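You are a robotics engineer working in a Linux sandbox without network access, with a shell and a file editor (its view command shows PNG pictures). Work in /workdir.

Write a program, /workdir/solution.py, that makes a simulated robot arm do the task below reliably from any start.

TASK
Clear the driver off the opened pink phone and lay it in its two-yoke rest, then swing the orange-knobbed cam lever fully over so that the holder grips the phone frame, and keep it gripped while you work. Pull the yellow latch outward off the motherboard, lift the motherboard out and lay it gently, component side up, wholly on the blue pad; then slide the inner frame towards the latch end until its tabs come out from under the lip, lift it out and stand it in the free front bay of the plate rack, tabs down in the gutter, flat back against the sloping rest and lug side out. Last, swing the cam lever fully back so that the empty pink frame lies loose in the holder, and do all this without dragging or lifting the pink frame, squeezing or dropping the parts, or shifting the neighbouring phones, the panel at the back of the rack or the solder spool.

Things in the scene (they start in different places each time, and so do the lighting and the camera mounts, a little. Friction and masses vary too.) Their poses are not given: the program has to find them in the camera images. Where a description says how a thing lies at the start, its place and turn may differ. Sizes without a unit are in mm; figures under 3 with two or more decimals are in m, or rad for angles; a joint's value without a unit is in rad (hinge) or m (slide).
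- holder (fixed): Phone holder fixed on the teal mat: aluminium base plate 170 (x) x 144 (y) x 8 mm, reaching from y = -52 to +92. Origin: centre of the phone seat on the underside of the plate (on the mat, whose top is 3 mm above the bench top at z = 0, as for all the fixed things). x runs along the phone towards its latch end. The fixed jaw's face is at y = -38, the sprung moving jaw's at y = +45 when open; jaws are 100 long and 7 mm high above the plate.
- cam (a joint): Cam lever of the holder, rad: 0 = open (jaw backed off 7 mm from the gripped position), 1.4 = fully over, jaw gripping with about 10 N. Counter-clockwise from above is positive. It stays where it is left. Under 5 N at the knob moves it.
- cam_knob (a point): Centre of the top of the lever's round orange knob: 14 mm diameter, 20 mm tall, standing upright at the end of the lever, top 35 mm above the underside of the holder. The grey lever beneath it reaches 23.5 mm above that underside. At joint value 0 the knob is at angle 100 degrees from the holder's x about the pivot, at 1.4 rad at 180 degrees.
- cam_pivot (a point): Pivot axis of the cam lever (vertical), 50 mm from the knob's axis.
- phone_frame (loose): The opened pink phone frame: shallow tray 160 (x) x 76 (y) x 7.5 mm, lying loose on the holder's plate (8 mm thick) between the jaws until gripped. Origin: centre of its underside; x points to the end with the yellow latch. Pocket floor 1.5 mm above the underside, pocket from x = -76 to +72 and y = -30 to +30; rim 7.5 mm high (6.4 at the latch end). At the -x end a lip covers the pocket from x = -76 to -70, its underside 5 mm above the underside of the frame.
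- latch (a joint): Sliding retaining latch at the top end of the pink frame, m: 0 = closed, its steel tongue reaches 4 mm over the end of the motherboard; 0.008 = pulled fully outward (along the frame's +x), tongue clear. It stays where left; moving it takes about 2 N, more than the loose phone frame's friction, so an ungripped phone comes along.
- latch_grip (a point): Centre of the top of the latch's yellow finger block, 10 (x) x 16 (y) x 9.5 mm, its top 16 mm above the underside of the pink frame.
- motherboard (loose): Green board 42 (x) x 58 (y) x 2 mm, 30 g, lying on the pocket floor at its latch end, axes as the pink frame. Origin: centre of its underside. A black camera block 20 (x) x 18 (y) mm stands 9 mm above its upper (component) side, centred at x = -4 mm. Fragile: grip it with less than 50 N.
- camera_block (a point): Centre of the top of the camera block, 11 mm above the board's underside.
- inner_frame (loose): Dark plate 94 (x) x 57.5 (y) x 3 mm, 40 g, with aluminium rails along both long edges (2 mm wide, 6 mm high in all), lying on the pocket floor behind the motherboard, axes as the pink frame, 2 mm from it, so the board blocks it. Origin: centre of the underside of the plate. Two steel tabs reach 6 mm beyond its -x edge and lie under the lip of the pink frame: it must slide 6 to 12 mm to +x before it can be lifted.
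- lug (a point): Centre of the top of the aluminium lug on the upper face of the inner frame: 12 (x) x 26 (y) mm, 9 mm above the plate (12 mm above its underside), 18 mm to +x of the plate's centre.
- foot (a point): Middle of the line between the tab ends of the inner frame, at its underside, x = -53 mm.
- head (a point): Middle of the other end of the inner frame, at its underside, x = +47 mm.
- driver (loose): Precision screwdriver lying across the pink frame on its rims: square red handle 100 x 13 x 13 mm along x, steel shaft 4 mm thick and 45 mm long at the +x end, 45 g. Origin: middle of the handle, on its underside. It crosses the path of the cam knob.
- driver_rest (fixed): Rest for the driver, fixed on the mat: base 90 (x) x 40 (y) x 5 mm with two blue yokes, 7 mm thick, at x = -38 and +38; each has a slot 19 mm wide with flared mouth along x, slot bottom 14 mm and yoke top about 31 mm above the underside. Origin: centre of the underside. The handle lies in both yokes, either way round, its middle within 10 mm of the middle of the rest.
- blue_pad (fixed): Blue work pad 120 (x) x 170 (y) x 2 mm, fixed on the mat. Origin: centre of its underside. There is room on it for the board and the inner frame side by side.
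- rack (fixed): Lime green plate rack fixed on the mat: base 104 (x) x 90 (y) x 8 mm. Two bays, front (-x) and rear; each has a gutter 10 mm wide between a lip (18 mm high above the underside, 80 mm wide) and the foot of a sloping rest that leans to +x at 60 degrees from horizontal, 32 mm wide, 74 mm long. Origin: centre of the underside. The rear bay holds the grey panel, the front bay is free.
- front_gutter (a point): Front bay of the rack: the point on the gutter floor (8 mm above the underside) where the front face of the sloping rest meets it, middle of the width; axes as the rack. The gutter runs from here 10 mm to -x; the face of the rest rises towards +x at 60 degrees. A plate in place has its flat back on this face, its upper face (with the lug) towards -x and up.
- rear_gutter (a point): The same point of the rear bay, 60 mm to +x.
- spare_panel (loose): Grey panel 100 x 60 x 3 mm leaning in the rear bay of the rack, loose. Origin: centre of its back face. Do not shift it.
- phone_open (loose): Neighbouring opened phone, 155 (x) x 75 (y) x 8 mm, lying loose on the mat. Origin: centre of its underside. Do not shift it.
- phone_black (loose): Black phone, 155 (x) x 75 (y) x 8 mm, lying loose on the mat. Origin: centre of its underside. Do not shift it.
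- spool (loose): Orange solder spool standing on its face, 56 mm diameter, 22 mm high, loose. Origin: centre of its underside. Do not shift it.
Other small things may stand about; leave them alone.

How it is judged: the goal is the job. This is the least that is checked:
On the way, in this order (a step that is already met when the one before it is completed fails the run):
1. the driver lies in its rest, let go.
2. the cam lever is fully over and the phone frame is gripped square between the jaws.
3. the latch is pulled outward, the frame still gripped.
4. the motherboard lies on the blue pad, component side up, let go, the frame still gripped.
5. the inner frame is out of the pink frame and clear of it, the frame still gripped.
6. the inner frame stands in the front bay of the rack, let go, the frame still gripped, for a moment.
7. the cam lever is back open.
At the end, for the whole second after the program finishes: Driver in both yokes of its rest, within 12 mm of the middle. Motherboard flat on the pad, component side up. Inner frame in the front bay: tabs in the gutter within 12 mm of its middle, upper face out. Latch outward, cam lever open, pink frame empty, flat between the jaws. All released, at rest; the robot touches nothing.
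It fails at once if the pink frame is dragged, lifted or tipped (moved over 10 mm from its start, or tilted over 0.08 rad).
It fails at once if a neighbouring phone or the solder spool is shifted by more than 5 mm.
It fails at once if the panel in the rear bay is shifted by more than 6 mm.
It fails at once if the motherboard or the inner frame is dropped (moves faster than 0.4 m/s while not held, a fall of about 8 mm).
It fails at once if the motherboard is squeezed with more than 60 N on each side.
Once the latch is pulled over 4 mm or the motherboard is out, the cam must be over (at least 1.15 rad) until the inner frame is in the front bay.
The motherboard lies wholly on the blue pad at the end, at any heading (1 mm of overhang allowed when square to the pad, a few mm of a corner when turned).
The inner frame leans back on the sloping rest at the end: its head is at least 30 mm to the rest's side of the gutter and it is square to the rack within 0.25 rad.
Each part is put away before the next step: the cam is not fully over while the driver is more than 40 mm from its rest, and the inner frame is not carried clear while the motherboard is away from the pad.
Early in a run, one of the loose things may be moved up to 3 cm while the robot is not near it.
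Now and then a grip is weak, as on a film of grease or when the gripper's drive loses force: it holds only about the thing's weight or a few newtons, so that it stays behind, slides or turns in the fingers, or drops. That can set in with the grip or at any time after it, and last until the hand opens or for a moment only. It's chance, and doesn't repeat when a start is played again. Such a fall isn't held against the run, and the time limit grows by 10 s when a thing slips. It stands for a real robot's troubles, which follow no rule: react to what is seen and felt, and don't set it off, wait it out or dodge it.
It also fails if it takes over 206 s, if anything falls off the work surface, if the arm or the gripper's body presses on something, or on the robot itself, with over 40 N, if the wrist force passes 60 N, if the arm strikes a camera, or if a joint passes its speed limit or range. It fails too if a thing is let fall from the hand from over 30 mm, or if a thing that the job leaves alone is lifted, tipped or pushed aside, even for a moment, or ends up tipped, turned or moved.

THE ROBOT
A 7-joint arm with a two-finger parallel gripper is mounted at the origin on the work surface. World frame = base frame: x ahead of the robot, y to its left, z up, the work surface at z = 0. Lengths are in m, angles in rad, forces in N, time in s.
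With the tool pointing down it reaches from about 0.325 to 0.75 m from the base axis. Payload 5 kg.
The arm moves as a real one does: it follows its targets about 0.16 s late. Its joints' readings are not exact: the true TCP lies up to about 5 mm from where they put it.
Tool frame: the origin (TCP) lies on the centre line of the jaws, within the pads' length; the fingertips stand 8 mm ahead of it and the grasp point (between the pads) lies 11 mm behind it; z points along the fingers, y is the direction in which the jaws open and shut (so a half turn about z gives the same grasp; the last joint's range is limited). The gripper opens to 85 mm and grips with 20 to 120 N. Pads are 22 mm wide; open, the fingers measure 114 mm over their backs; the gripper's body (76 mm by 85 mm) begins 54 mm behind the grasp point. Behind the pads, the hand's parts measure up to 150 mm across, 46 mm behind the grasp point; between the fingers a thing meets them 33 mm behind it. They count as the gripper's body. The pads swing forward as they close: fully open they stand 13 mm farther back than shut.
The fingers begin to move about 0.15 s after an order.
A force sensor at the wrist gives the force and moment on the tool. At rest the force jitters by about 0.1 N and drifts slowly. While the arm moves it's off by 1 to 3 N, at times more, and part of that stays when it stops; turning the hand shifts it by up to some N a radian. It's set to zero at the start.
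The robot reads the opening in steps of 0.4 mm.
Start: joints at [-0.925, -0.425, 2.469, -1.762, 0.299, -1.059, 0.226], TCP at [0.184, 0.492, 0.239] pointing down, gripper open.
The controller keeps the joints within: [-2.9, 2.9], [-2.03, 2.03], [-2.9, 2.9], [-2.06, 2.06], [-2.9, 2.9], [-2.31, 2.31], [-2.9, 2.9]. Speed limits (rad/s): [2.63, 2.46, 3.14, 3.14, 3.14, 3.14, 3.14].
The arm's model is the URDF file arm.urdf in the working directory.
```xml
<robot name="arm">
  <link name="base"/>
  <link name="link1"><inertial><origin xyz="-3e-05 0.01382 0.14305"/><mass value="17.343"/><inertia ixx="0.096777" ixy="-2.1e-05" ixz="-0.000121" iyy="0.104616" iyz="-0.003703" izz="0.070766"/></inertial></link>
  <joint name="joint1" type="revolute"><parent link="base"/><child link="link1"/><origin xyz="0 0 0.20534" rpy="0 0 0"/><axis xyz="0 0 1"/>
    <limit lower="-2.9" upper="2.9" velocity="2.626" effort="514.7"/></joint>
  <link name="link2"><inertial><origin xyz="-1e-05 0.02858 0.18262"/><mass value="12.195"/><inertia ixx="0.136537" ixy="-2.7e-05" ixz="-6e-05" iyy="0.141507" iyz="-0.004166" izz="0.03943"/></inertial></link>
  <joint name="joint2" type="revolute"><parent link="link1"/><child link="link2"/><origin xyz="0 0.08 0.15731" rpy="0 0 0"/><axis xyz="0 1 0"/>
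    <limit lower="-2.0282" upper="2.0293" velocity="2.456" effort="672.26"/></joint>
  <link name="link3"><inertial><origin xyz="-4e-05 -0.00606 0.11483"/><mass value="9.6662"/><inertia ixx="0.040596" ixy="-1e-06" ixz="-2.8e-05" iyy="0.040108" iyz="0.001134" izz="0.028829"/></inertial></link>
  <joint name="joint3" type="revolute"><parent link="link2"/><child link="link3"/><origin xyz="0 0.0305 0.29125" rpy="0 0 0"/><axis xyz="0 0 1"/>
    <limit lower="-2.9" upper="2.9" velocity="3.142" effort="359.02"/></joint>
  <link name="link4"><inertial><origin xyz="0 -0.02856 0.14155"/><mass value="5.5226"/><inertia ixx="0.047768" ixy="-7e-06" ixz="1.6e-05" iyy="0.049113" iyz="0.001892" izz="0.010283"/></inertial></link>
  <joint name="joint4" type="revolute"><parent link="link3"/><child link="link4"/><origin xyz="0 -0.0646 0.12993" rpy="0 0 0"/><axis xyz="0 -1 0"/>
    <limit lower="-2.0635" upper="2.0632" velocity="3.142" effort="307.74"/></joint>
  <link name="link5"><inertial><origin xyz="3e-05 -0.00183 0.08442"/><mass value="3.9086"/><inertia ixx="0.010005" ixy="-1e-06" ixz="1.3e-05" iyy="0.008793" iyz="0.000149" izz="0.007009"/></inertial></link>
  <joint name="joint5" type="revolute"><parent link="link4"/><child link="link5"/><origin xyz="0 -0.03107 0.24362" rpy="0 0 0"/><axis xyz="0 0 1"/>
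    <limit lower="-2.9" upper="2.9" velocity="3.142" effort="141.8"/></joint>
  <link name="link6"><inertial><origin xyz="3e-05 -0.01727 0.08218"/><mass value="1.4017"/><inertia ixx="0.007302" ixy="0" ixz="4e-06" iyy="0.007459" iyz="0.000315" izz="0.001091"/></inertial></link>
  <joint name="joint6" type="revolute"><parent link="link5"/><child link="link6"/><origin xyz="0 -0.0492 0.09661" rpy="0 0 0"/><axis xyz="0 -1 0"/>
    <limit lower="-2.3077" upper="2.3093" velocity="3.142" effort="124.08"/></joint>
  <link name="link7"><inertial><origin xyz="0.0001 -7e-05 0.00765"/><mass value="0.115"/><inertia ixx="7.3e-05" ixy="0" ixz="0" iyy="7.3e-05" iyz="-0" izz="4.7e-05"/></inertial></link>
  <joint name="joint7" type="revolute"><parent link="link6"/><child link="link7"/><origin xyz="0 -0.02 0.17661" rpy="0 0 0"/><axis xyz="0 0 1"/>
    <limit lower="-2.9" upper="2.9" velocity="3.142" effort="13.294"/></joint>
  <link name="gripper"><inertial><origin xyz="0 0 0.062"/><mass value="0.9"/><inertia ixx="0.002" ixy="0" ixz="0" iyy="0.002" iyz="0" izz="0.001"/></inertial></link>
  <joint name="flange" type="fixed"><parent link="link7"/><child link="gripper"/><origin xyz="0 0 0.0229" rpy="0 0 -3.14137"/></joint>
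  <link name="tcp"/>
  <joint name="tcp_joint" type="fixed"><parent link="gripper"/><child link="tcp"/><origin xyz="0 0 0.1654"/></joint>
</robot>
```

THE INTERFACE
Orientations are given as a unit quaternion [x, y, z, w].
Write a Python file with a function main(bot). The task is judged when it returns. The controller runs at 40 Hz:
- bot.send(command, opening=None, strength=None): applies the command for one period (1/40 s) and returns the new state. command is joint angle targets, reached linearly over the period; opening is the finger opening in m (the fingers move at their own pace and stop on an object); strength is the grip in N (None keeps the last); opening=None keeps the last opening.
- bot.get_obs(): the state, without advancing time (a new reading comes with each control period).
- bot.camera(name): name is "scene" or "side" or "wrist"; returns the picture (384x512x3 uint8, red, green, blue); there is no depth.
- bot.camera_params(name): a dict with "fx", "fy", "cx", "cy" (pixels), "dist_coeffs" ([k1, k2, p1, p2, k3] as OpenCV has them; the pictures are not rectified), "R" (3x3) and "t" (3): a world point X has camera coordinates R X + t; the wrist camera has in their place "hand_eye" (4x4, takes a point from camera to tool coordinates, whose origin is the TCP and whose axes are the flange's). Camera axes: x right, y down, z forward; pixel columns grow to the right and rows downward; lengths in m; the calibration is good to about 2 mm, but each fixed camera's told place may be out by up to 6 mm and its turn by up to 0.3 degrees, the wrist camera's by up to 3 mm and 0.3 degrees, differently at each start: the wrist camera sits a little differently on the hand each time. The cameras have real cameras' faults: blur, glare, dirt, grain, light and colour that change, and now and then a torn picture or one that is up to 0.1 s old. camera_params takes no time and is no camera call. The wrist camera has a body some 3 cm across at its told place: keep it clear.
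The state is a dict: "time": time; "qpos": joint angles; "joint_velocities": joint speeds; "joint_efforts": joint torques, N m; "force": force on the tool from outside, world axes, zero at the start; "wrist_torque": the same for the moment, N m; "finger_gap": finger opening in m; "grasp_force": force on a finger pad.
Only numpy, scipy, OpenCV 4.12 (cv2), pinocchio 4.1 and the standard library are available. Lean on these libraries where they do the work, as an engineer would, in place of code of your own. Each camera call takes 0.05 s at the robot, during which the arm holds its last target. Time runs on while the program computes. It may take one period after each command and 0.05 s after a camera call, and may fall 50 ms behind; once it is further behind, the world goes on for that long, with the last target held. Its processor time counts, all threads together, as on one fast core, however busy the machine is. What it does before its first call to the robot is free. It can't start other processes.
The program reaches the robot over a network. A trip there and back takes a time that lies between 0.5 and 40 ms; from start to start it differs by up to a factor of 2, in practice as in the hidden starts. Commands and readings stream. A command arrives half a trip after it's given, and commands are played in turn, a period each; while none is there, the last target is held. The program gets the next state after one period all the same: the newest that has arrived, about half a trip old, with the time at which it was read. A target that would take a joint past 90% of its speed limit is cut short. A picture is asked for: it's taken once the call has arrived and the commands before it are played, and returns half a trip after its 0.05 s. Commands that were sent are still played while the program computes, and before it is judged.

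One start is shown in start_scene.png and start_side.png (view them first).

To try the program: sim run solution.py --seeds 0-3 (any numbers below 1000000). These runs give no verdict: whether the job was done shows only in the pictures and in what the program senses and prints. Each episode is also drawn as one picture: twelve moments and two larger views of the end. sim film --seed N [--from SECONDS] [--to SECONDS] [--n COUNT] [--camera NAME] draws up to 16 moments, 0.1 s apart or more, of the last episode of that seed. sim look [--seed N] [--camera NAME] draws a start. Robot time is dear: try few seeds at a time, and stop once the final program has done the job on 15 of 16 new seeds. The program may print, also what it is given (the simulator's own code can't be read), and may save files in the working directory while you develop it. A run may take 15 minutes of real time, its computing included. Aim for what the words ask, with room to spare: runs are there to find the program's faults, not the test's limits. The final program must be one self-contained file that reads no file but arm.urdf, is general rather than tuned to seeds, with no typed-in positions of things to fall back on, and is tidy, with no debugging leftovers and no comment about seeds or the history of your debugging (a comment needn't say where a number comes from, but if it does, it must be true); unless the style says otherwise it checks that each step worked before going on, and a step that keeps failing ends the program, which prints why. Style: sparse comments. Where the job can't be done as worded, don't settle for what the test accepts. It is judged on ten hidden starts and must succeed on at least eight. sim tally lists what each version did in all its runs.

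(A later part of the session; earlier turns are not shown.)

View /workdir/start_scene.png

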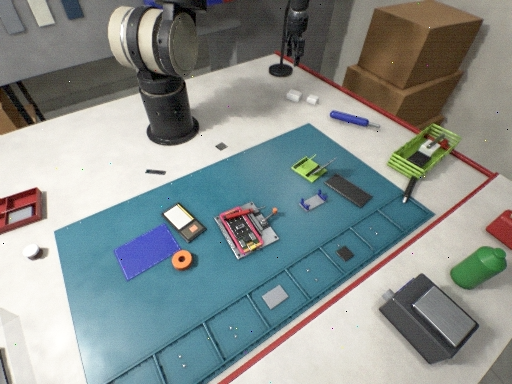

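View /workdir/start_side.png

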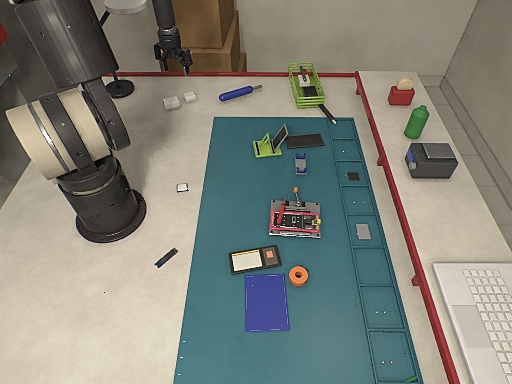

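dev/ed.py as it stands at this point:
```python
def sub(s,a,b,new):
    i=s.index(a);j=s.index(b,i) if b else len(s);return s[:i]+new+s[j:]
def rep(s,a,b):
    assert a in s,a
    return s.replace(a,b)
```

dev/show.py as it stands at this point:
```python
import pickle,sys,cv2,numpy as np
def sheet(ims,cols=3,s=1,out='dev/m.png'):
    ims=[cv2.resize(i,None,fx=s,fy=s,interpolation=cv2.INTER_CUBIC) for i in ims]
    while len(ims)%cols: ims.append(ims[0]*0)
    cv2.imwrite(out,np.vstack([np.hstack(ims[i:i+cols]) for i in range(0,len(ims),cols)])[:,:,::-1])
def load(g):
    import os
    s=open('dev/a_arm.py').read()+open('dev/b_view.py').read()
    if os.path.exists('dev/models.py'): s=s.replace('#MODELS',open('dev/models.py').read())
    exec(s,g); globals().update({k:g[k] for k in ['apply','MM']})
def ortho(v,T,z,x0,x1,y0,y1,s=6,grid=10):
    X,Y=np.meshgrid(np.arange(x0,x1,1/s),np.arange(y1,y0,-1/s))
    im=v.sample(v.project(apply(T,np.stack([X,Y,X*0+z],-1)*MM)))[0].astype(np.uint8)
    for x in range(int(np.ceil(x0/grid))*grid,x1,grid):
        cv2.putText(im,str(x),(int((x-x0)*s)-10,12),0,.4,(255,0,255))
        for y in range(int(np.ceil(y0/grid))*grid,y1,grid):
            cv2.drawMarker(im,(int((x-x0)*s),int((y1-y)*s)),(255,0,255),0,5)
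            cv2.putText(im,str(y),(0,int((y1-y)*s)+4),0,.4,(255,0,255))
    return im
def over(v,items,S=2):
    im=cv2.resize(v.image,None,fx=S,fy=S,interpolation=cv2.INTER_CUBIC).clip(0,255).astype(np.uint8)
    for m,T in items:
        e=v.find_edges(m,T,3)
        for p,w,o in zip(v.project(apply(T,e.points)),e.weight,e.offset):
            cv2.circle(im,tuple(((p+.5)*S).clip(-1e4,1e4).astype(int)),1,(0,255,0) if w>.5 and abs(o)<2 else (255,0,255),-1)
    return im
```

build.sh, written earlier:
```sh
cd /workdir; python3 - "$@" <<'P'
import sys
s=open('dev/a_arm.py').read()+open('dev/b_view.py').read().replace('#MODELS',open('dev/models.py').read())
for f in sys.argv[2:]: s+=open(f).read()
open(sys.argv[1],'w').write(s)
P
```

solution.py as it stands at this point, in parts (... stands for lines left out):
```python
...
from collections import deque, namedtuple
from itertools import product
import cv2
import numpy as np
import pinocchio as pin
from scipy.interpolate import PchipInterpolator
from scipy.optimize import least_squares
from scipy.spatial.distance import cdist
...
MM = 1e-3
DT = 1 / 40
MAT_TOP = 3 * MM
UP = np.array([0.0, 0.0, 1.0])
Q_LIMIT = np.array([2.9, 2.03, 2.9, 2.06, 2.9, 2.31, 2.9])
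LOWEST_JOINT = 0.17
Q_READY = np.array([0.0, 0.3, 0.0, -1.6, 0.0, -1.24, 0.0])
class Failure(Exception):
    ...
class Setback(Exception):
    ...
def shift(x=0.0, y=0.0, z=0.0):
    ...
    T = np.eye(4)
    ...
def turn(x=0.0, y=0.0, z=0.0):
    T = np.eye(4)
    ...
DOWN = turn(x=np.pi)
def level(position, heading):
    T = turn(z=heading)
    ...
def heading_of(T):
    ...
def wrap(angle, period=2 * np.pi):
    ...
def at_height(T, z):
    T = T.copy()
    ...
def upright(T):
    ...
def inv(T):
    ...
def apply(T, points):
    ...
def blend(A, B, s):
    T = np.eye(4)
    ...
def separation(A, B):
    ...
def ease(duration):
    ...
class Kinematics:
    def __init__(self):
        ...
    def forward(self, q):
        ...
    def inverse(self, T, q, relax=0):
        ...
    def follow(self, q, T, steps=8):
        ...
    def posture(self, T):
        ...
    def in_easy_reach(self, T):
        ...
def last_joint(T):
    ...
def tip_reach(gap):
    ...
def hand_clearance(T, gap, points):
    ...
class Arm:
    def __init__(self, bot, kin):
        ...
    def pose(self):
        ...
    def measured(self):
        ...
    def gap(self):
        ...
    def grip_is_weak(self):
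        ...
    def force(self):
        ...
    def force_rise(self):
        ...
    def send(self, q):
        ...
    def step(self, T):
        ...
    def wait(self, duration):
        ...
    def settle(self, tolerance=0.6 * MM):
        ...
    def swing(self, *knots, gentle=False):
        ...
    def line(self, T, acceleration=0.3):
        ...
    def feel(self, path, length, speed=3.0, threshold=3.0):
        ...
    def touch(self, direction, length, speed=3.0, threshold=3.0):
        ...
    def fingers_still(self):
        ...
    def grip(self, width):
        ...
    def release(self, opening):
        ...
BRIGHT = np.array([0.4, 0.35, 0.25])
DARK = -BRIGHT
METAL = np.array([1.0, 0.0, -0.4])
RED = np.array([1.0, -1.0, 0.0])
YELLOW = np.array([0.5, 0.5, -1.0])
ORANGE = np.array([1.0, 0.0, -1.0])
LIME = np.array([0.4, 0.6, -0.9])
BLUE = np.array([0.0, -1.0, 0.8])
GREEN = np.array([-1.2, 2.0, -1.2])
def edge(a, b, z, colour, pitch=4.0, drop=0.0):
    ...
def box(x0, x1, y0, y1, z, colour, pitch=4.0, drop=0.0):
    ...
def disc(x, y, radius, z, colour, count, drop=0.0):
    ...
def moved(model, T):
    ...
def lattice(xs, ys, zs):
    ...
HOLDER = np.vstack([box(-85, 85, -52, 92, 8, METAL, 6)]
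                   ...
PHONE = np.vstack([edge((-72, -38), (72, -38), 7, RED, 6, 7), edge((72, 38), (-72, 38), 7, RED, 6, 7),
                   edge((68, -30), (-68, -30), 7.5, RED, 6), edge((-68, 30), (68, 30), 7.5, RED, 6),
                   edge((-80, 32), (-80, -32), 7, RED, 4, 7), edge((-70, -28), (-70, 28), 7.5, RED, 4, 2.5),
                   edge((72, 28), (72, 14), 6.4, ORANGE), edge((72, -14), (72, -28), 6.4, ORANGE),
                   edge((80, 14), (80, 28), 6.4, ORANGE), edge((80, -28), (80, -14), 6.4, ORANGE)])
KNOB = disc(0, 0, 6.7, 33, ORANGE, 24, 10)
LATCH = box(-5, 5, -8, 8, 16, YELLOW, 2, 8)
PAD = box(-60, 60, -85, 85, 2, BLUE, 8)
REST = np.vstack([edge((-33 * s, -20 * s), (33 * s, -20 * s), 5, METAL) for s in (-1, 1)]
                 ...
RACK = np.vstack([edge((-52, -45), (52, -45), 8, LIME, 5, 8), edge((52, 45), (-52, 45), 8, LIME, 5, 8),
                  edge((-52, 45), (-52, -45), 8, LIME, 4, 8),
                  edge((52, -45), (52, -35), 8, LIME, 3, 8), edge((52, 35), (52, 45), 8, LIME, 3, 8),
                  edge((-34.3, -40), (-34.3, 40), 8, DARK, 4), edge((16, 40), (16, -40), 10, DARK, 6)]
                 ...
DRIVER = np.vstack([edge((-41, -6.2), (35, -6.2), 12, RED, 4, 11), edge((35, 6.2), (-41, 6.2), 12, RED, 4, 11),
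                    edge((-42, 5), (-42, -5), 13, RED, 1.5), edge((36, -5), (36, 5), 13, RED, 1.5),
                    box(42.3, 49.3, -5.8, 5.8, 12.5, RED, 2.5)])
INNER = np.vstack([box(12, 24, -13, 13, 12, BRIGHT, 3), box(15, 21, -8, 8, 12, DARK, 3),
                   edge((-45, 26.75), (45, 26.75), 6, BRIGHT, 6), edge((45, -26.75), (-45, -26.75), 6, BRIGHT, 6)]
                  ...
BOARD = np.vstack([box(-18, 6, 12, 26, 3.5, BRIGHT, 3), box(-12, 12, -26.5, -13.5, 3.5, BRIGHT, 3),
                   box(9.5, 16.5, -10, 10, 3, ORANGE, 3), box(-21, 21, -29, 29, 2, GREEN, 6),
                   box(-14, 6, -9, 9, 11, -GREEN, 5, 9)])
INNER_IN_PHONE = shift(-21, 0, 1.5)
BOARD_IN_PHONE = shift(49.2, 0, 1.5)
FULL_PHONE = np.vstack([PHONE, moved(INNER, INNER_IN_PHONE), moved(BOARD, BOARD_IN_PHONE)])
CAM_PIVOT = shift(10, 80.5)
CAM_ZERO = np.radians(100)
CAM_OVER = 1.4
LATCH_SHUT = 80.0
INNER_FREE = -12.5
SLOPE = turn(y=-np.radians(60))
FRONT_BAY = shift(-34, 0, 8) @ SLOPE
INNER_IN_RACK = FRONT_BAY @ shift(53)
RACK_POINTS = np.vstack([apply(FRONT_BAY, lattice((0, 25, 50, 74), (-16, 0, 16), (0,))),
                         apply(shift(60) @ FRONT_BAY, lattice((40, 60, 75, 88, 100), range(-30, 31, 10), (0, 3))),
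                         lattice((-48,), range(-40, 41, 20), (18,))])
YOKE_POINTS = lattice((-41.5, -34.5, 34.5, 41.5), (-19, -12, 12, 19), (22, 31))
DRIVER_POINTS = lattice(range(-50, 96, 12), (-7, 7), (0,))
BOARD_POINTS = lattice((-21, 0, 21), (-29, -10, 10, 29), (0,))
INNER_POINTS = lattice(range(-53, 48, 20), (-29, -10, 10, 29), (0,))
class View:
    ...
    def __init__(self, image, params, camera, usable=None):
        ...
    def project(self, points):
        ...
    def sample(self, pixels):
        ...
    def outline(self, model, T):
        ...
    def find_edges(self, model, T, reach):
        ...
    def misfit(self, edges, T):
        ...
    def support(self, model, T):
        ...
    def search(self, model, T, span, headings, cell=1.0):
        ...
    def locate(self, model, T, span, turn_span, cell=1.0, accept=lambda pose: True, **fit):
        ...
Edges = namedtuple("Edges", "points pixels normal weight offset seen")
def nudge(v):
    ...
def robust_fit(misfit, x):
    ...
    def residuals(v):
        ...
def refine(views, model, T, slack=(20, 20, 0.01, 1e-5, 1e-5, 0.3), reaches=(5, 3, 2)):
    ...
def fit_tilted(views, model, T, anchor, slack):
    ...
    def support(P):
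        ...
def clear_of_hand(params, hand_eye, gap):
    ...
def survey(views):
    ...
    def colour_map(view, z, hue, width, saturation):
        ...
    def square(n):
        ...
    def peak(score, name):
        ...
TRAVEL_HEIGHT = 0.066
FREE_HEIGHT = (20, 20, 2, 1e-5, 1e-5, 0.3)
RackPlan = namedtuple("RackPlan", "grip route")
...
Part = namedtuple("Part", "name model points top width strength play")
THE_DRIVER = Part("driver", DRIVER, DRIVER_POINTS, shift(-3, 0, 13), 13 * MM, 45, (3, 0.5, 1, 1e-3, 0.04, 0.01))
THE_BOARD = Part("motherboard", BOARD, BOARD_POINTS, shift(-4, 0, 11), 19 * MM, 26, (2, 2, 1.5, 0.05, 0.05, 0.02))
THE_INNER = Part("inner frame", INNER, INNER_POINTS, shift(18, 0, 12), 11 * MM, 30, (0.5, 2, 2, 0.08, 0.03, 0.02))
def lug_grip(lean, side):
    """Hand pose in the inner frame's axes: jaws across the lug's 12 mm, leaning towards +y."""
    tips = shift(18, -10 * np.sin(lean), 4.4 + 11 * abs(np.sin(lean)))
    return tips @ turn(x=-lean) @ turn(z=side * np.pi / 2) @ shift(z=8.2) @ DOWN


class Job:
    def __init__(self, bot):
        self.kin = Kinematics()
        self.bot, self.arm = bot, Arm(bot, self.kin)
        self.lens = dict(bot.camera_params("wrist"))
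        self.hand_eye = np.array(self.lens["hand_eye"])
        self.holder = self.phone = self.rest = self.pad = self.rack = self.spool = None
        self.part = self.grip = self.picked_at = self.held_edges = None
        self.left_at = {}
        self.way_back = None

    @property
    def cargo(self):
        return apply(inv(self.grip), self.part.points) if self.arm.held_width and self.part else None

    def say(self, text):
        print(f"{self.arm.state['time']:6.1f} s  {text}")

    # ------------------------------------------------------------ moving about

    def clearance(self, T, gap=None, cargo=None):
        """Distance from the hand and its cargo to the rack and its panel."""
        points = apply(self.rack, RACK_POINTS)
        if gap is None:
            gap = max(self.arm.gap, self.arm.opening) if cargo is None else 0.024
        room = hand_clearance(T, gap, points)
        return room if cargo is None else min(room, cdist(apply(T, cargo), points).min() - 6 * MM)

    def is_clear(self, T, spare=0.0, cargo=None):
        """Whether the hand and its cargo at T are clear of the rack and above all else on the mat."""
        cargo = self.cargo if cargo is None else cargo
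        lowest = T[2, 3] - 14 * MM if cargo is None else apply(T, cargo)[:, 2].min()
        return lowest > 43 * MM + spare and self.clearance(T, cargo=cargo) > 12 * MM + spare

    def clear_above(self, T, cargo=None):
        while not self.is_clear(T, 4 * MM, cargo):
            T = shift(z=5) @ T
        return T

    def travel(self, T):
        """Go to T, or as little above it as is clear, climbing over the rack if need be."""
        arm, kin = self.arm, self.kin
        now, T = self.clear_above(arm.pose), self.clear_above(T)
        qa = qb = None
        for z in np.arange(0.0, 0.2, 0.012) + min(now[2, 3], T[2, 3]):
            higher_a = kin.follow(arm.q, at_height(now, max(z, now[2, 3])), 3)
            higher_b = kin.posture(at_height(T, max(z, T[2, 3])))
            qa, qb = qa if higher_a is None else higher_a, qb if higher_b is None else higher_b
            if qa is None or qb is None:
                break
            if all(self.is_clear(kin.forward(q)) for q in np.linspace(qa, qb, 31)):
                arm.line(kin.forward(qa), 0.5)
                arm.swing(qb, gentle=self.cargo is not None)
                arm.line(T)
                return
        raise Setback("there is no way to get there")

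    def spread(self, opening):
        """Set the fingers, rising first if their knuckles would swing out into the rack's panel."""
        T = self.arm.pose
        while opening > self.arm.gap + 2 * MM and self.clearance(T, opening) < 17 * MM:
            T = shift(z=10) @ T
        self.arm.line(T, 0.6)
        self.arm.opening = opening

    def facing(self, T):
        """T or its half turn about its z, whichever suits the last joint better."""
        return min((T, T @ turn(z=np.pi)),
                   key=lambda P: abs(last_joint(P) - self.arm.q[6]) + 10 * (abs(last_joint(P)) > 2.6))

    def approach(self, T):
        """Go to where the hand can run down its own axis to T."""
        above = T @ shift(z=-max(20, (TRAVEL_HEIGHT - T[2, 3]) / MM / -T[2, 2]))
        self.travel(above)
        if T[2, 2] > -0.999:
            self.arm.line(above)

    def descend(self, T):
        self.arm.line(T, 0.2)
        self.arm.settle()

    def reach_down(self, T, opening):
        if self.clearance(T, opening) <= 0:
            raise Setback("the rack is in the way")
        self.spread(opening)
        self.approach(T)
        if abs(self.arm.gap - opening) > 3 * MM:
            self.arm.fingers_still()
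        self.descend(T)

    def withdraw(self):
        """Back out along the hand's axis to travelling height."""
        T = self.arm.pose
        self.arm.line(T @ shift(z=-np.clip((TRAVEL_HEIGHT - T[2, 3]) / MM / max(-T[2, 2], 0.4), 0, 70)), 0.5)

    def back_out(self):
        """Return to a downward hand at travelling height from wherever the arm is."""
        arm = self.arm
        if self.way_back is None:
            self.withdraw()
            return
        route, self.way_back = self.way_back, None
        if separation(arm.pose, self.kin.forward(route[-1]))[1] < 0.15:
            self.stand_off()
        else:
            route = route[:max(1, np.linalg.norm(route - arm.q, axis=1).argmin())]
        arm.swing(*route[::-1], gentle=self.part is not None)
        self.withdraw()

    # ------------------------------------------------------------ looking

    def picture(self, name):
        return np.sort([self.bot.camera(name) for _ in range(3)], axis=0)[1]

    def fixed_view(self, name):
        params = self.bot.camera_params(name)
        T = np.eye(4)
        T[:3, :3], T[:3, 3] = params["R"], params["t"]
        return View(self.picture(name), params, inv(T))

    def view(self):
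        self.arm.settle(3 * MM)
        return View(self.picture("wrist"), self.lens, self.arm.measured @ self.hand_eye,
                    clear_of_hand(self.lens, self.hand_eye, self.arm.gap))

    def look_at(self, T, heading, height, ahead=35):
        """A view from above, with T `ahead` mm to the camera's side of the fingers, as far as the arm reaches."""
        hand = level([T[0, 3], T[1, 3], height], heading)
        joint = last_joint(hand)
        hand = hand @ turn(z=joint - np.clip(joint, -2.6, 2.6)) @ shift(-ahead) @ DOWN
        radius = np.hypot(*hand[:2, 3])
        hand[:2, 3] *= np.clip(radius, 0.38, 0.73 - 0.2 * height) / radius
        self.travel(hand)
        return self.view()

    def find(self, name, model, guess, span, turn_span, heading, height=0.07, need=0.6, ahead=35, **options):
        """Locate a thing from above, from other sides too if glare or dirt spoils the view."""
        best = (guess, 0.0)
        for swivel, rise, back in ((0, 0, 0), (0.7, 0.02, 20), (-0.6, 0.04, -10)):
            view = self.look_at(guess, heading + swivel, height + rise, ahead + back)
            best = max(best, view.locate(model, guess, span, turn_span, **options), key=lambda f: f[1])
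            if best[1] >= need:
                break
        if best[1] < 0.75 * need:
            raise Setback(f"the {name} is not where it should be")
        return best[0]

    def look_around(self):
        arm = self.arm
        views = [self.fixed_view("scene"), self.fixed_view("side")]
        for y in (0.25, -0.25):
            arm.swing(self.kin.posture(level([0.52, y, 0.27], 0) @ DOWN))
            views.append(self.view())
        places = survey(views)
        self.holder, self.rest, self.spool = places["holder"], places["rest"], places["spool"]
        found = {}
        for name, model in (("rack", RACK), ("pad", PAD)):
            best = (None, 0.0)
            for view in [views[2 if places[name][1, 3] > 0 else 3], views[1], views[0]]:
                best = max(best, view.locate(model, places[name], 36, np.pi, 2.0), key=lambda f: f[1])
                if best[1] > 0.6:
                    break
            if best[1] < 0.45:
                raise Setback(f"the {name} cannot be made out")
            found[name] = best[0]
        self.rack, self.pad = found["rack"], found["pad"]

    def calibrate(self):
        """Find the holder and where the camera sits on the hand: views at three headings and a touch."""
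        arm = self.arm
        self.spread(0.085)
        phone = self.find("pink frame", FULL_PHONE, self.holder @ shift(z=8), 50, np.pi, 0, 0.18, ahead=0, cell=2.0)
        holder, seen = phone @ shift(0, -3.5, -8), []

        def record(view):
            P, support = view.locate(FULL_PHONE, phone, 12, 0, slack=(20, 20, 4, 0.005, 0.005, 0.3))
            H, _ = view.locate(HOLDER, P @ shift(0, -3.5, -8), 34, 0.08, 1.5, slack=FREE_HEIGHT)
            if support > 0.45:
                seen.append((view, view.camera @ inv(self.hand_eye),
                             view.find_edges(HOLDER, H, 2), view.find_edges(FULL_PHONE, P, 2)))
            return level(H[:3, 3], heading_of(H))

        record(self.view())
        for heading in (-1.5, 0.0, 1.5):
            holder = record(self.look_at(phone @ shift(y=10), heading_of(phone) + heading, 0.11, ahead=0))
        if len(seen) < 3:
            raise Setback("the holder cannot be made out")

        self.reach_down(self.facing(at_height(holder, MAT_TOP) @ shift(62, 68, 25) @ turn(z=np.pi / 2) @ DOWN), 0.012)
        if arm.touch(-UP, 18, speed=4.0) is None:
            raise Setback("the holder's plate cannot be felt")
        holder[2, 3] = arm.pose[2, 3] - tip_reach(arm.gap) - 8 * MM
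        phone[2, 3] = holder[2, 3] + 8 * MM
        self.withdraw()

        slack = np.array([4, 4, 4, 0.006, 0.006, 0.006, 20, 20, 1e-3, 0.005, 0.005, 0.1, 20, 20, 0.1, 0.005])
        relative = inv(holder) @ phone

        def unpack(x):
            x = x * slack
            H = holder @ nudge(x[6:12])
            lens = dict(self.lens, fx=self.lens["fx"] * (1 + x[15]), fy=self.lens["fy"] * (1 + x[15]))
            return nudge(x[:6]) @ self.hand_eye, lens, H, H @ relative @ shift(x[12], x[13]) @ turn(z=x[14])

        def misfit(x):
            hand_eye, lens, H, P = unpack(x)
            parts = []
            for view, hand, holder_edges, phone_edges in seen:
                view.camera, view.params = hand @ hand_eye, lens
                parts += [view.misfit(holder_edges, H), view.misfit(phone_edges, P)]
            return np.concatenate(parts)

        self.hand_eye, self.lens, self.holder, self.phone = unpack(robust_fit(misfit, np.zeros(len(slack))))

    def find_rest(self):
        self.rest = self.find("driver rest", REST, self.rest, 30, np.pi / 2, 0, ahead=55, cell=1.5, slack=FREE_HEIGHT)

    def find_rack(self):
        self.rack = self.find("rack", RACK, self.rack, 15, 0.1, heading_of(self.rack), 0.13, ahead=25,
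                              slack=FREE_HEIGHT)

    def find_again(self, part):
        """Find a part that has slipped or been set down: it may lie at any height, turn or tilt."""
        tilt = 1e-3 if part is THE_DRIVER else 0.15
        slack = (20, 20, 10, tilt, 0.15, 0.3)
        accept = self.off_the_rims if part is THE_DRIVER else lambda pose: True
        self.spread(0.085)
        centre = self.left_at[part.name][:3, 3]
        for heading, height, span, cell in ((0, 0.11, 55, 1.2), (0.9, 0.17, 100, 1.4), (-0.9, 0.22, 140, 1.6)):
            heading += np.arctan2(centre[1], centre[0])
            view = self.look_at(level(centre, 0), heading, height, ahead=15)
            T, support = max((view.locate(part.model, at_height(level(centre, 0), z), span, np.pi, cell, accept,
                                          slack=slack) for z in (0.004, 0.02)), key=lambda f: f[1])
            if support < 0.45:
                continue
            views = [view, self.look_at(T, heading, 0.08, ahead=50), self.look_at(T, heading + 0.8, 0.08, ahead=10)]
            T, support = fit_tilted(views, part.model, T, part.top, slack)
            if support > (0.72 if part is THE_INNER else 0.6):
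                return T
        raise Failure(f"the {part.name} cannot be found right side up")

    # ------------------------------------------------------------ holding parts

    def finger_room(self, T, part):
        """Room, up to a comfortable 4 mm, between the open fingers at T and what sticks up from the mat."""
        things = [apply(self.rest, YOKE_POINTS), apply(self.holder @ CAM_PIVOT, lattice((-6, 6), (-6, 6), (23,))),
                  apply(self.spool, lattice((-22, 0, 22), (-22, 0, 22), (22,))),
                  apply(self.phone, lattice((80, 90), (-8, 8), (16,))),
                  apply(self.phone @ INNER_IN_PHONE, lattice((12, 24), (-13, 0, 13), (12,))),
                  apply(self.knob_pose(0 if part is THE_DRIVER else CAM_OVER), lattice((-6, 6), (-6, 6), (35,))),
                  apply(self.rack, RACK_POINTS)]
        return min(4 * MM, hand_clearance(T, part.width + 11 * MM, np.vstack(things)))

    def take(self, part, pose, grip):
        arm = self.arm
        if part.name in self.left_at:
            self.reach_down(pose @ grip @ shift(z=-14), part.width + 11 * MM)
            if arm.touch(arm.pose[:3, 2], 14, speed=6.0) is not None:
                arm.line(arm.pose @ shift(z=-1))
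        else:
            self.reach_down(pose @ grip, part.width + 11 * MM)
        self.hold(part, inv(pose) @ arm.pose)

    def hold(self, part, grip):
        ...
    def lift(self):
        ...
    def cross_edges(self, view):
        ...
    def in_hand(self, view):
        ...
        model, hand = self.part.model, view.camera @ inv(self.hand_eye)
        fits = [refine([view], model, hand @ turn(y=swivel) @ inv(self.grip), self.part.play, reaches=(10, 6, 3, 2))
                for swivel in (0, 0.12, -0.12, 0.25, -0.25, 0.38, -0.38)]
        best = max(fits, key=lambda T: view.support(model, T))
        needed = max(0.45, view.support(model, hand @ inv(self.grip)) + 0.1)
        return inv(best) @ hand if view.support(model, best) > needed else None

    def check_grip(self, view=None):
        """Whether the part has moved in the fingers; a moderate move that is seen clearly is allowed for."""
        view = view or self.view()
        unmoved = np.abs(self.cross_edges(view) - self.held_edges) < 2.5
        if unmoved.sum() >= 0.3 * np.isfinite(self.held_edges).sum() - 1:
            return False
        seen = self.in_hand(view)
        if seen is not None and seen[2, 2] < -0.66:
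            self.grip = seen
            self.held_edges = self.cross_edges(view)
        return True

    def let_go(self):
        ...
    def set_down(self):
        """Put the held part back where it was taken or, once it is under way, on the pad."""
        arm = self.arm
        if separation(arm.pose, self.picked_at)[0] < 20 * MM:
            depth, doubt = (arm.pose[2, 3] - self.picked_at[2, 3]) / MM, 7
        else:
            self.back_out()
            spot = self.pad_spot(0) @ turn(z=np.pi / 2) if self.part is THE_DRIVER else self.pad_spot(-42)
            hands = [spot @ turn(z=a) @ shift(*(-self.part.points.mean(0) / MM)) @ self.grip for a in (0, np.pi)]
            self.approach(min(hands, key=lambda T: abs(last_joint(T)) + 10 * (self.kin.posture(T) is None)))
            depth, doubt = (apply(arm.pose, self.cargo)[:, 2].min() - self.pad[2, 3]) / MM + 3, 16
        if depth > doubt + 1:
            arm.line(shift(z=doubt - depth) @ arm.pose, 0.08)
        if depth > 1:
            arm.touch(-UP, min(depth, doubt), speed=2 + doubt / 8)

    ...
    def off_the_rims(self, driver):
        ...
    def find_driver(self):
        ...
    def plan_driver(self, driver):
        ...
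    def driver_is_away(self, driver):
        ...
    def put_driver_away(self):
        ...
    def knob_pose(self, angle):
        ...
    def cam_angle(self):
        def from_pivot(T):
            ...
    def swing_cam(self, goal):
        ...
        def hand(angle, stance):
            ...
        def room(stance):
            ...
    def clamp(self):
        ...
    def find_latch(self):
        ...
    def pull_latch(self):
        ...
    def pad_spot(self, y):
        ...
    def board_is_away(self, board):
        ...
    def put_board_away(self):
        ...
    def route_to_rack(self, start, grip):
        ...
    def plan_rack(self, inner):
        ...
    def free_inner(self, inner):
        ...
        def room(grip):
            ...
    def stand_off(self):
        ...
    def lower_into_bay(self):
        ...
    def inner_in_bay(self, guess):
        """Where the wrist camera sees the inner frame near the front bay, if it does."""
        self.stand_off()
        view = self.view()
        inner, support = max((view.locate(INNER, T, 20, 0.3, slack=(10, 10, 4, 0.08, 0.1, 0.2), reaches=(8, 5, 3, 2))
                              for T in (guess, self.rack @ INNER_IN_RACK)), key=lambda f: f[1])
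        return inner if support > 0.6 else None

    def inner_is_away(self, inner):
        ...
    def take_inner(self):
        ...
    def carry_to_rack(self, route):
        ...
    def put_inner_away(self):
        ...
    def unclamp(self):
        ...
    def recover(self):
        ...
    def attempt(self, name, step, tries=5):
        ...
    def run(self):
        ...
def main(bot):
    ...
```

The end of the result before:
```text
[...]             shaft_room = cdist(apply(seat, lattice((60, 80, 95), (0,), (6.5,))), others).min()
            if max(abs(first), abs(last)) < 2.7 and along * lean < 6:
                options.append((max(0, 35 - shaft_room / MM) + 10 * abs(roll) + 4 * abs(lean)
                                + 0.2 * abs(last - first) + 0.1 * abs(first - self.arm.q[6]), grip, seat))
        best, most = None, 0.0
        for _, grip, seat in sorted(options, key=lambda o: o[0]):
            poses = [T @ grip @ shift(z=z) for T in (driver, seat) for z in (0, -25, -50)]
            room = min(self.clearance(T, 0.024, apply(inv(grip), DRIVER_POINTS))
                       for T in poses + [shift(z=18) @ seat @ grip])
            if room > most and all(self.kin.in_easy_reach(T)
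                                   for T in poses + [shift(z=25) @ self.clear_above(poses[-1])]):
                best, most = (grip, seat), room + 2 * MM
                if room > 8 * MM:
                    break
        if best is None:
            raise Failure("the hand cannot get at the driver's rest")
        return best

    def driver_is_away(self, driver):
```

```bash
cd /workdir; python3 - <<'E'
import sys,re;sys.path.append('dev')
from ed import *
s=open('dev/c_job.py').read()
s=sub(s,"    def find_again(","    # ------------------------------------------------------------ holding",'''    def find_again(self, part):
        """Find a part that has slipped or been set down: it may lie at any height, turn or tilt."""
        slack = (20, 20, 10, 1e-3 if part is THE_DRIVER else 0.15, 0.15, 0.3)
        accept = self.off_the_rims if part is THE_DRIVER else lambda pose: True
        left, lay = self.left_at[part.name], self.lay_at.get(part.name)
        heading, inward = heading_of(self.arm.pose), np.sign(self.arm.q[6])
        self.spread(0.07)
        if lay is not None and separation(left, lay)[0] < 20 * MM:
            view = self.look_at(lay, heading, 0.08)
            T, support = view.locate(part.model, lay, 12, 0.05)
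            distance, angle = separation(T, refine([view], part.model, T, slack))
            if support > 0.75 and distance < 3 * MM and angle < 0.05:
                return T
        for swivel, height, span, cell in ((0, 0.11, 55, 1.2), (0.9, 0.17, 100, 1.4), (1.8, 0.22, 140, 1.6)):
            facing = heading + inward * swivel
            view = self.look_at(left, facing, height, ahead=15)
            T, support = max((view.locate(part.model, level([*left[:2, 3], z], 0), span, np.pi, cell, accept,
                                          slack=slack) for z in (0.004, 0.02)), key=lambda f: f[1])
            if support < 0.45:
                continue
            views = [view, self.look_at(T, facing + 0.8 * inward, 0.08, 10), self.look_at(T, facing, 0.08, 50)]
            T, support = fit_tilted(views, part.model, T, part.top, slack)
            if support > (0.72 if part is THE_INNER else 0.6):
                self.strayed.add(part.name)
                return T
        raise Failure(f"the {part.name} cannot be found right side up")

''')
s=rep(s,"        self.left_at = {}\n","        self.lay_at, self.left_at, self.strayed = {}, {}, set()\n")
s=rep(s,'''        if part.name in self.left_at:
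            self.reach_down(pose @ grip @ shift(z=-14)''','''        self.lay_at[part.name] = pose
        if part.name in self.strayed:
            self.reach_down(pose @ grip @ shift(z=-14)''')
s=rep(s,"self.picked_at[2, 3]) / MM, 7","self.picked_at[2, 3]) / MM, 3 if arm.grip_is_weak else 7")
s=rep(s,"def check_grip(self, view=None):","def check_grip(self):");s=rep(s,"view = view or self.view()","view = self.view()")
s=rep(s,'''            route = route[:max(1, np.linalg.norm(route - arm.q, axis=1).argmin())]''','''            here = np.linalg.norm(route - arm.q, axis=1).argmin()
            route = route[min(here, len(route) // 2):here + 1]''')
s=rep(s,"    def find_rack(self):\n","    def find_rack(self):\n")
open('dev/c_job.py','w').write(s)
E
sh dev/build.sh solution.py dev/c_job.py; cat > dev/e7.py <<'E'
import sys,glob,time,itertools;sys.path.append('dev')
from show import *
load(globals());done=set()
for f in sorted(glob.glob('data/r_*.pk')):
    k=f.rsplit('_',1)[0]
    if k in done: continue
    done.add(k);V=[View(*v[1:5]) for v in pickle.load(open(f,'rb'))[1][:4]];ref=survey(V);bad=[]
    for ss in[(0,1),(2,3),(0,1,2),(0,1,3),(0,2,3),(1,2,3)]:
        try:p=survey([V[i] for i in ss]);bad+=[(ss,n,round(separation(p[n],ref[n])[0]*1e3)) for n in p if separation(p[n],ref[n])[0]>.025]
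        except Failure as e: bad.append((ss,e))
    print(k,bad)
E
python3 dev/e7.py; cat data/r_*.txt | grep locate | awk '{print $5,$NF}' | sort -k1,1 -k2,2n | awk '{n[$1]++; if(n[$1]<=7) s[$1]=s[$1]" "$2} END{for(k in s)print k,n[k],s[k]}'; awk 'length>120' solution.py; python3 -m pyflakes solution.py 2>&1 | head -3; sed -n '/def driver_is_away/,$p' solution.py
```

```text
data/r_48_8 [((2, 3), 'pad', 32), ((2, 3), 'rest', 617)]
data/r_49_-2 []
data/r_50_11 []
data/r_50_13 []
data/r_50_8 []
data/r_51_4 []
data/r_53_0 []
data/r_53_4 []
data/r_54_-7 []
data/r_55_-4 []
data/r_56_0 []
data/r_58_-5 [((2, 3), Failure('the pad is not in sight')), ((0, 2, 3), 'spool', 484)]
data/r_59_-8 [((2, 3), 'spool', 301)]
data/r_59_7 [((2, 3), 'rest', 321)]
data/r_60_-6 []
data/r_60_-7 [((0, 2, 3), 'spool', 487)]
data/r_61_-4 [((2, 3), 'rack', 272), ((2, 3), 'pad', 28), ((2, 3), 'rest', 545)]
data/r_61_-5 [((2, 3), 'rest', 244)]
data/r_61_-6 []
data/r_62_-7 []
data/r_62_1 []
PAD 28  0.95 1.0 1.0 1.0 1.0 1.0 1.0
RACK 71  0.62 0.62 0.63 0.63 0.63 0.64 0.65
FULL_PHONE 162  0.8 0.82 0.82 0.82 0.82 0.83 0.83
INNER 106  0.38 0.4 0.45 0.48 0.52 0.55 0.55
HOLDER 112  0.77 0.77 0.77 0.77 0.78 0.78 0.78
REST 27  0.83 0.83 0.85 0.85 0.85 0.85 0.85
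KNOB 84  0.75 0.79 0.79 0.79 0.83 0.83 0.83
BOARD 62  0.67 0.78 0.81 0.82 0.84 0.85 0.86
LATCH 44  0.69 0.73 0.77 0.88 0.88 0.92 0.92
DRIVER 77  0.61 0.71 0.73 0.74 0.75 0.77 0.82
    def driver_is_away(self, driver):
        T = inv(self.rest) @ driver
        x, y, z = T[:3, 3] / MM
        if abs(x) < 8 and abs(y) < 4.5 and abs(z - 14) < 3.5 and abs(T[0, 0]) > 0.995:
            self.say(f"driver in its rest, {abs(x):.1f} mm from the middle")
            return True
        return False

    def put_driver_away(self):
        arm = self.arm
        driver = self.find_driver()
        if self.driver_is_away(driver):
            return
        grip, seat = self.plan_driver(driver)
        self.take(THE_DRIVER, driver, grip)
        self.lift()
        self.approach(seat @ self.grip)
        margin = 18 if self.check_grip() or abs(seat[2, 1]) > 0.1 else 4
        self.descend(shift(z=margin) @ seat @ self.grip)
        arm.touch(-UP, margin + 3, speed=2.5 + margin / 6)
        self.let_go()
        self.withdraw()
        driver = self.find("driver", DRIVER, self.rest @ shift(z=14), 25, np.pi, heading_of(arm.pose), 0.08,
                           slack=(20, 20, 1, 1e-3, 0.01, 0.3))
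        if not self.driver_is_away(driver):
            raise Setback("it is not in its yokes")

    # ------------------------------------------------------------ cam and latch

    def knob_pose(self, angle):
        """On the holder's underside below the knob, x towards the pivot."""
        return self.holder @ CAM_PIVOT @ turn(z=CAM_ZERO + angle - np.pi) @ shift(-50)

    def cam_angle(self):
        def from_pivot(T):
            return complex(*apply(inv(self.holder @ CAM_PIVOT), T[:3, 3])[:2] / MM)

        middle = self.knob_pose(CAM_OVER / 2)
        knob = self.find("cam knob", KNOB, middle, 40, 0, heading_of(middle), 0.08, ahead=50,
                         accept=lambda T: abs(abs(from_pivot(T)) - 50) < 5, slack=(5, 5, 0.01, 1e-5, 1e-5, 1e-3))
        return wrap(np.angle(from_pivot(knob)) - CAM_ZERO)

    def swing_cam(self, goal):
        """Take the knob loosely between the pads and lead it round to its stop."""
        arm = self.arm
        self.spread(0.03)
        start = self.cam_angle()
        sense = 1 if goal else -1

        def hand(angle, stance):
            return self.knob_pose(angle) @ shift(z=26) @ stance @ shift(z=8) @ DOWN

        def room(stance):
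            return min(self.clearance(hand(a, stance) @ shift(z=z), 0.024)
                       for a in np.linspace(-0.07, CAM_OVER + 0.07, 8) for z in (0, -30))

        stance = max((turn(z=skew) @ turn(y=lean) for lean in (0, 0.25, 0.45) for skew in (0, 0.3, -0.3, 0.6, -0.6)),
                     key=lambda T: min(room(T), 10 * MM))
        self.reach_down(hand(start, stance), 0.024)
        arm.strength = 20.0
        arm.release(0.015)
        near = goal - sense * 0.06
        if sense * (near - start) > 0:
            for s in ease(0.6 + 1.5 * abs(near - start)):
                arm.step(hand(start + s * (near - start), stance))
                if np.linalg.norm(arm.force_rise()) > 15:
                    raise Setback("the cam lever is blocked")
        else:
            near = start
        arm.feel(lambda s: hand(near + sense * s / 50, stance), 50 * abs(goal - near) + 3.5, speed=5.0)
        arm.release(0.024)
        self.withdraw()
        angle = self.cam_angle()
        self.say(f"cam at {angle:.2f} rad")
        if sense * (goal - angle) > 0.05:
            raise Setback("the cam lever is short of its stop")

    def clamp(self):
        self.swing_cam(CAM_OVER)
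        self.spread(0.085)
        self.phone = self.find("pink frame", FULL_PHONE, self.phone, 35, 0.05, heading_of(self.holder), 0.09, ahead=5)
        T = inv(self.holder) @ self.phone
        if abs(T[1, 3]) > 1.5 * MM or abs(heading_of(T)) > 0.03:
            raise Setback("the pink frame is not square between the jaws")

    def find_latch(self):
        """The finger block's pose, and how many mm it is out."""
        latch = self.find("latch", LATCH, self.phone @ shift(LATCH_SHUT + 4), 6, 0, heading_of(self.phone),
                          ahead=50, slack=(10, 2, 0.01, 1e-5, 1e-5, 1e-3))
        return latch, (inv(self.phone) @ latch)[0, 3] / MM - LATCH_SHUT

    def pull_latch(self):
        arm = self.arm
        self.spread(0.028)
        latch, before = self.find_latch()
        self.reach_down(latch @ shift(z=18.2) @ DOWN, 0.028)
        arm.grip(15.5 * MM)
        outward = self.phone[:3, 0]
        if before > 6 or arm.touch(outward, 7 - max(before, 0), speed=6.0, threshold=6.0) is None:
            arm.touch(outward, 2.8, speed=1.5)
        arm.release(0.028)
        self.withdraw()
        after = self.find_latch()[1]
        self.say(f"latch pulled from {before:.1f} to {after:.1f} mm")
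        if max(after, after - before) < 7.2:
            raise Setback("it is not fully out")

    # ------------------------------------------------------------ motherboard

    def pad_spot(self, y):
        """A place on the pad, y mm from its middle and away from the holder."""
        return self.pad @ shift(0, -y * np.sign(apply(inv(self.pad), self.holder[:3, 3])[1]), 2)

    def board_is_away(self, board):
        x, y, z = np.abs(apply(inv(self.pad) @ board, BOARD_POINTS)).max(0) / MM
        if x < 55 and y < 80 and z < 9:
            self.say(f"motherboard on the pad, {min(60 - x, 85 - y):.0f} mm inside its edge")
            return True
        return False

    def put_board_away(self):
        arm = self.arm
        side = turn(z=np.pi / 2 * np.sign(self.pad[1, 3]))
        if THE_BOARD.name in self.left_at:
            board = self.find_again(THE_BOARD)
            if self.board_is_away(board):
                return
        else:
            guess = self.phone @ BOARD_IN_PHONE
            board = self.find("motherboard", BOARD, guess, 8, 0.1, heading_of(guess @ side), ahead=40)
        hands = [self.facing(board @ shift(-4, 0, 12.5) @ way @ DOWN) for way in (side, np.eye(4))]
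        self.take(THE_BOARD, board, inv(board) @ max(hands, key=lambda T: self.finger_room(T, THE_BOARD)))
        self.lift()
        spot = at_height(self.pad_spot(30), self.holder[2, 3] + 2 * MM)
        if self.facing(spot @ self.grip)[:3, 0] @ (spot @ self.grip)[:3, 0] < 0:
            spot = spot @ turn(z=np.pi)
        self.approach(spot @ self.grip)
        margin = 14 if self.check_grip() else 5
        self.descend(shift(z=margin) @ spot @ self.grip)
        arm.touch(-UP, margin + 5, speed=2.0, threshold=2.5)
        board = self.let_go()
        self.withdraw()
        if not self.board_is_away(self.find("motherboard", BOARD, board, 10, 0.1, heading_of(arm.pose))):
            raise Setback("it is not wholly on the pad")

    # ------------------------------------------------------------ inner frame

    def route_to_rack(self, start, grip):
        """Postures that carry the inner frame low and flat to the rack, tipping it up on arrival."""
        kin = self.kin
        seat = self.rack @ INNER_IN_RACK
        end, cargo = seat @ shift(30, 0, 25) @ grip, apply(inv(grip), INNER_POINTS)
        flat = self.rack @ grip
        swivel = last_joint(start) - last_joint(flat)
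        for rise, detour in product((0, 25, 50, 80, 120), (0, 30, 60)):
            bulge = self.rack[:3, :3] @ [-detour * MM, 0, rise * MM]
            path = []
            for s in np.linspace(0, 1, 31)[1:]:
                P = blend(start, turn(z=-swivel) @ flat, s) @ blend(np.eye(4), inv(flat) @ end, s ** 3)
                P = turn(z=s * swivel) @ P
                P[:3, 3] = blend(start, end, s * (2 - s))[:3, 3] + bulge * np.sin(np.pi * s * (2 - s))
                if self.clearance(P, 0.024, cargo) < 14 * MM:
                    break
                path.append(P)
            else:
                break
        else:
            return None
        route = [kin.posture(start)]
        for i, P in enumerate(path):
            route.append(None if route[-1] is None else kin.inverse(P, route[-1], relax=i // 4))
        if route[-1] is None:
            return None
        seated = kin.follow(route[-1], seat @ shift(-6, 0, -5) @ grip, 4)
        if seated is None or kin.follow(seated, seat @ shift(z=38) @ grip, 3) is None:
            return None
        return np.array(route)

    def plan_rack(self, inner):
        """Choose how to hold the lug: a rack close to the robot can only be reached with the hand leaning."""
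        outward = np.sign(self.rack[1, 3])
        best, least = None, np.inf
        for lean in (0, 0.2, 0.4, 0.6, 0.8, -0.3):
            for side in (-1, 1):
                grip = lug_grip(outward * lean, side)
                hand = inner @ grip
                poses = (hand, hand @ shift(z=-50), self.clear_above(hand, apply(inv(grip), INNER_POINTS)))
                if abs(lean) > least or hand[2, 2] > -0.66:
                    continue
                if any(self.clearance(T, 0.024) < 10 * MM or abs(last_joint(T)) > 2.8
                       or not self.kin.in_easy_reach(T) for T in poses):
                    continue
                route = self.route_to_rack(poses[2], grip)
                if route is None:
                    continue
                margin = (Q_LIMIT - np.abs(route)).min()
                cost = (abs(lean) + 0.1 * np.abs(np.diff(route, axis=0)).max(1).sum()
                        + 0.8 * abs(route[-1, 2]) + 8 * max(0, 0.12 - margin))
                if cost < least:
                    best, least = RackPlan(grip, route), cost
        return best

    def free_inner(self, inner):
        """Pick the inner frame up any way that fits and lay it on the pad."""
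        def room(grip):
            poses = [inner @ grip, inner @ grip @ shift(z=-30), inner @ grip @ shift(z=-60), shift(z=40) @ inner @ grip]
            if poses[0][2, 2] > -0.66 or not all(map(self.kin.in_easy_reach, poses)):
                return 0.0
            return min(10 * MM, *(self.clearance(T, 0.022) for T in poses))

        grip = max((lug_grip(lean, side) for lean in (0, 0.3, -0.3, 0.6, -0.6) for side in (-1, 1)), key=room)
        if room(grip) <= 0:
            raise Failure("the hand cannot get at the inner frame")
        self.take(THE_INNER, inner, grip)
        self.lift()
        self.arm.line(self.clear_above(self.arm.pose))
        raise Setback("it must be gripped afresh on the pad")

    def stand_off(self):
        """Draw the hand straight back from the sloping rest."""
        seat = self.rack @ INNER_IN_RACK
        short = 45 - apply(inv(seat), self.arm.pose[:3, 3])[2] / MM
        if short > 2:
            self.arm.line(shift(*(short * seat[:3, 2])) @ self.arm.pose)

    def lower_into_bay(self):
        """Feel for the sloping rest, then slide down it until the tabs meet the gutter floor."""
        arm = self.arm
        seat = self.rack @ INNER_IN_RACK
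        along, out = seat[:3, 0], seat[:3, 2]
        arm.line(seat @ shift(20, 0, 6) @ self.grip)
        arm.line(seat @ shift(8, 0, 5) @ self.grip, 0.1)
        if arm.grip_is_weak or arm.touch(-out, 10, threshold=2.5) is None:
            arm.line(seat @ shift(8, 0, 1.5) @ self.grip)
        else:
            arm.line(shift(*(0.7 * out)) @ arm.pose)
        arm.touch(-along, 14, threshold=2.5)

    def inner_in_bay(self, guess):
        """Where the wrist camera sees the inner frame near the front bay, if it does."""
        self.stand_off()
        view = self.view()
        inner, support = max((view.locate(INNER, T, 20, 0.3, slack=(10, 10, 4, 0.08, 0.1, 0.2), reaches=(8, 5, 3, 2))
                              for T in (guess, self.rack @ INNER_IN_RACK)), key=lambda f: f[1])
        return inner if support > 0.6 else None

    def inner_is_away(self, inner):
        T = inv(self.rack @ FRONT_BAY) @ inner @ shift(-53)
        up, aside, out = T[:3, 3] / MM
        angle = separation(T, np.eye(4))[1]
        if abs(up) < 7 and abs(aside) < 9 and abs(out) < 10 and angle < 0.17:
            self.say(f"inner frame in the front bay, {abs(aside):.1f} mm from the middle, {angle:.2f} rad off square")
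            return True
        return False

    def take_inner(self):
        """Grip the lug, slide the tabs out from under the lip if they are there, and lift."""
        arm = self.arm
        if THE_INNER.name in self.left_at:
            inner = self.find_again(THE_INNER)
            plan = self.plan_rack(inner) or self.free_inner(inner)
        else:
            self.spread(0.06)
            guess = self.phone @ INNER_IN_PHONE
            plan = self.plan_rack(guess)
            if plan is None:
                raise Failure("the arm cannot take the inner frame to the front bay")
            inner = self.find("inner frame", INNER, guess, 14, 0.05, heading_of(guess @ plan.grip), ahead=40)
        self.take(THE_INNER, inner @ shift(0.5), plan.grip)
        in_phone = inv(self.phone) @ inner
        slide = INNER_FREE - in_phone[0, 3] / MM
        if np.less(separation(in_phone, INNER_IN_PHONE), (12 * MM, 0.06)).all() and slide > 0:
            arm.line(shift(*(slide * self.phone[:3, 0])) @ arm.pose, 0.03)
            self.picked_at = arm.pose
            if self.check_grip() or arm.grip_is_weak:
                raise Setback("the grip is weak")
        self.lift()
        return plan

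    def carry_to_rack(self, route):
        arm = self.arm
        arm.line(at_height(arm.pose, self.kin.forward(route[0])[2, 3]))
        self.way_back = route
        try:
            arm.swing(*route[2:], gentle=True)
        except Setback:
            # Lost over the bay, it may be leaning there, which is best seen from the end of the route.
            if separation(arm.pose, self.kin.forward(route[-1]))[1] > 0.3:
                raise
            self.let_go()
            arm.swing(route[-1])
        # The joints' errors differ in this posture, so the rack is measured again from it.
        rack, support = self.view().locate(RACK, self.rack, 10, 0, slack=(4, 4, 2, 1e-5, 1e-5, 0.01))
        if support > 0.4 and separation(rack, self.rack)[0] < 9 * MM:
            self.rack = rack

    def put_inner_away(self):
        arm = self.arm
        plan = self.take_inner()
        self.carry_to_rack(plan.route)
        for _ in range(3):
            try:
                if self.part:
                    self.check_grip()
                    self.lower_into_bay()
            except Setback:
                if arm.held_width:
                    raise
            inner = self.inner_in_bay(self.let_go() if self.part else self.left_at[THE_INNER.name])
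            if inner is None:
                break
            if self.inner_is_away(inner):
                self.back_out()
                return
            self.say("inner frame: it stands askew in the bay")
            arm.line(inner @ shift(z=14) @ plan.grip)
            arm.touch(-inner[:3, 2], 13, speed=6.0)
            self.hold(THE_INNER, inv(inner) @ arm.pose)
            arm.line(shift(z=20) @ arm.pose, 0.15)
            arm.line(self.kin.forward(plan.route[-1]))
        raise Setback("it is not in the front bay")

    def unclamp(self):
        self.swing_cam(0.0)

    # ------------------------------------------------------------ sequence

    def recover(self):
        """Empty the hand and bring it clear, ready for another try."""
        for _ in range(3):
            try:
                if self.part and self.arm.held_width:
                    self.set_down()
                if self.part:
                    self.let_go()
                else:
                    self.arm.release(min(0.085, max(self.arm.gap + 6 * MM, 0.024)))
                if self.rack is not None:
                    self.back_out()
                return
            except Setback as setback:
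                self.say(f"recovering: {setback}")
        raise Failure("the hand cannot be brought clear")

    def attempt(self, name, step, tries=5):
        for _ in range(tries):
            try:
                return step()
            except Setback as setback:
                self.say(f"{name}: {setback}")
                self.recover()
        raise Failure(f"{name} failed {tries} times")

    def run(self):
        self.attempt("looking around", self.look_around)
        self.attempt("calibrating", self.calibrate)
        self.attempt("finding the rest", self.find_rest)
        self.attempt("driver", self.put_driver_away)
        self.attempt("clamping", self.clamp)
        self.attempt("latch", self.pull_latch)
        self.attempt("motherboard", self.put_board_away)
        self.attempt("finding the rack", self.find_rack)
        self.attempt("inner frame", self.put_inner_away)
        self.attempt("unclamping", self.unclamp)


def main(bot):
    job = Job(bot)
    try:
        job.run()
        job.say("done")
    except Failure as failure:
        job.say(f"giving up: {failure}")
```

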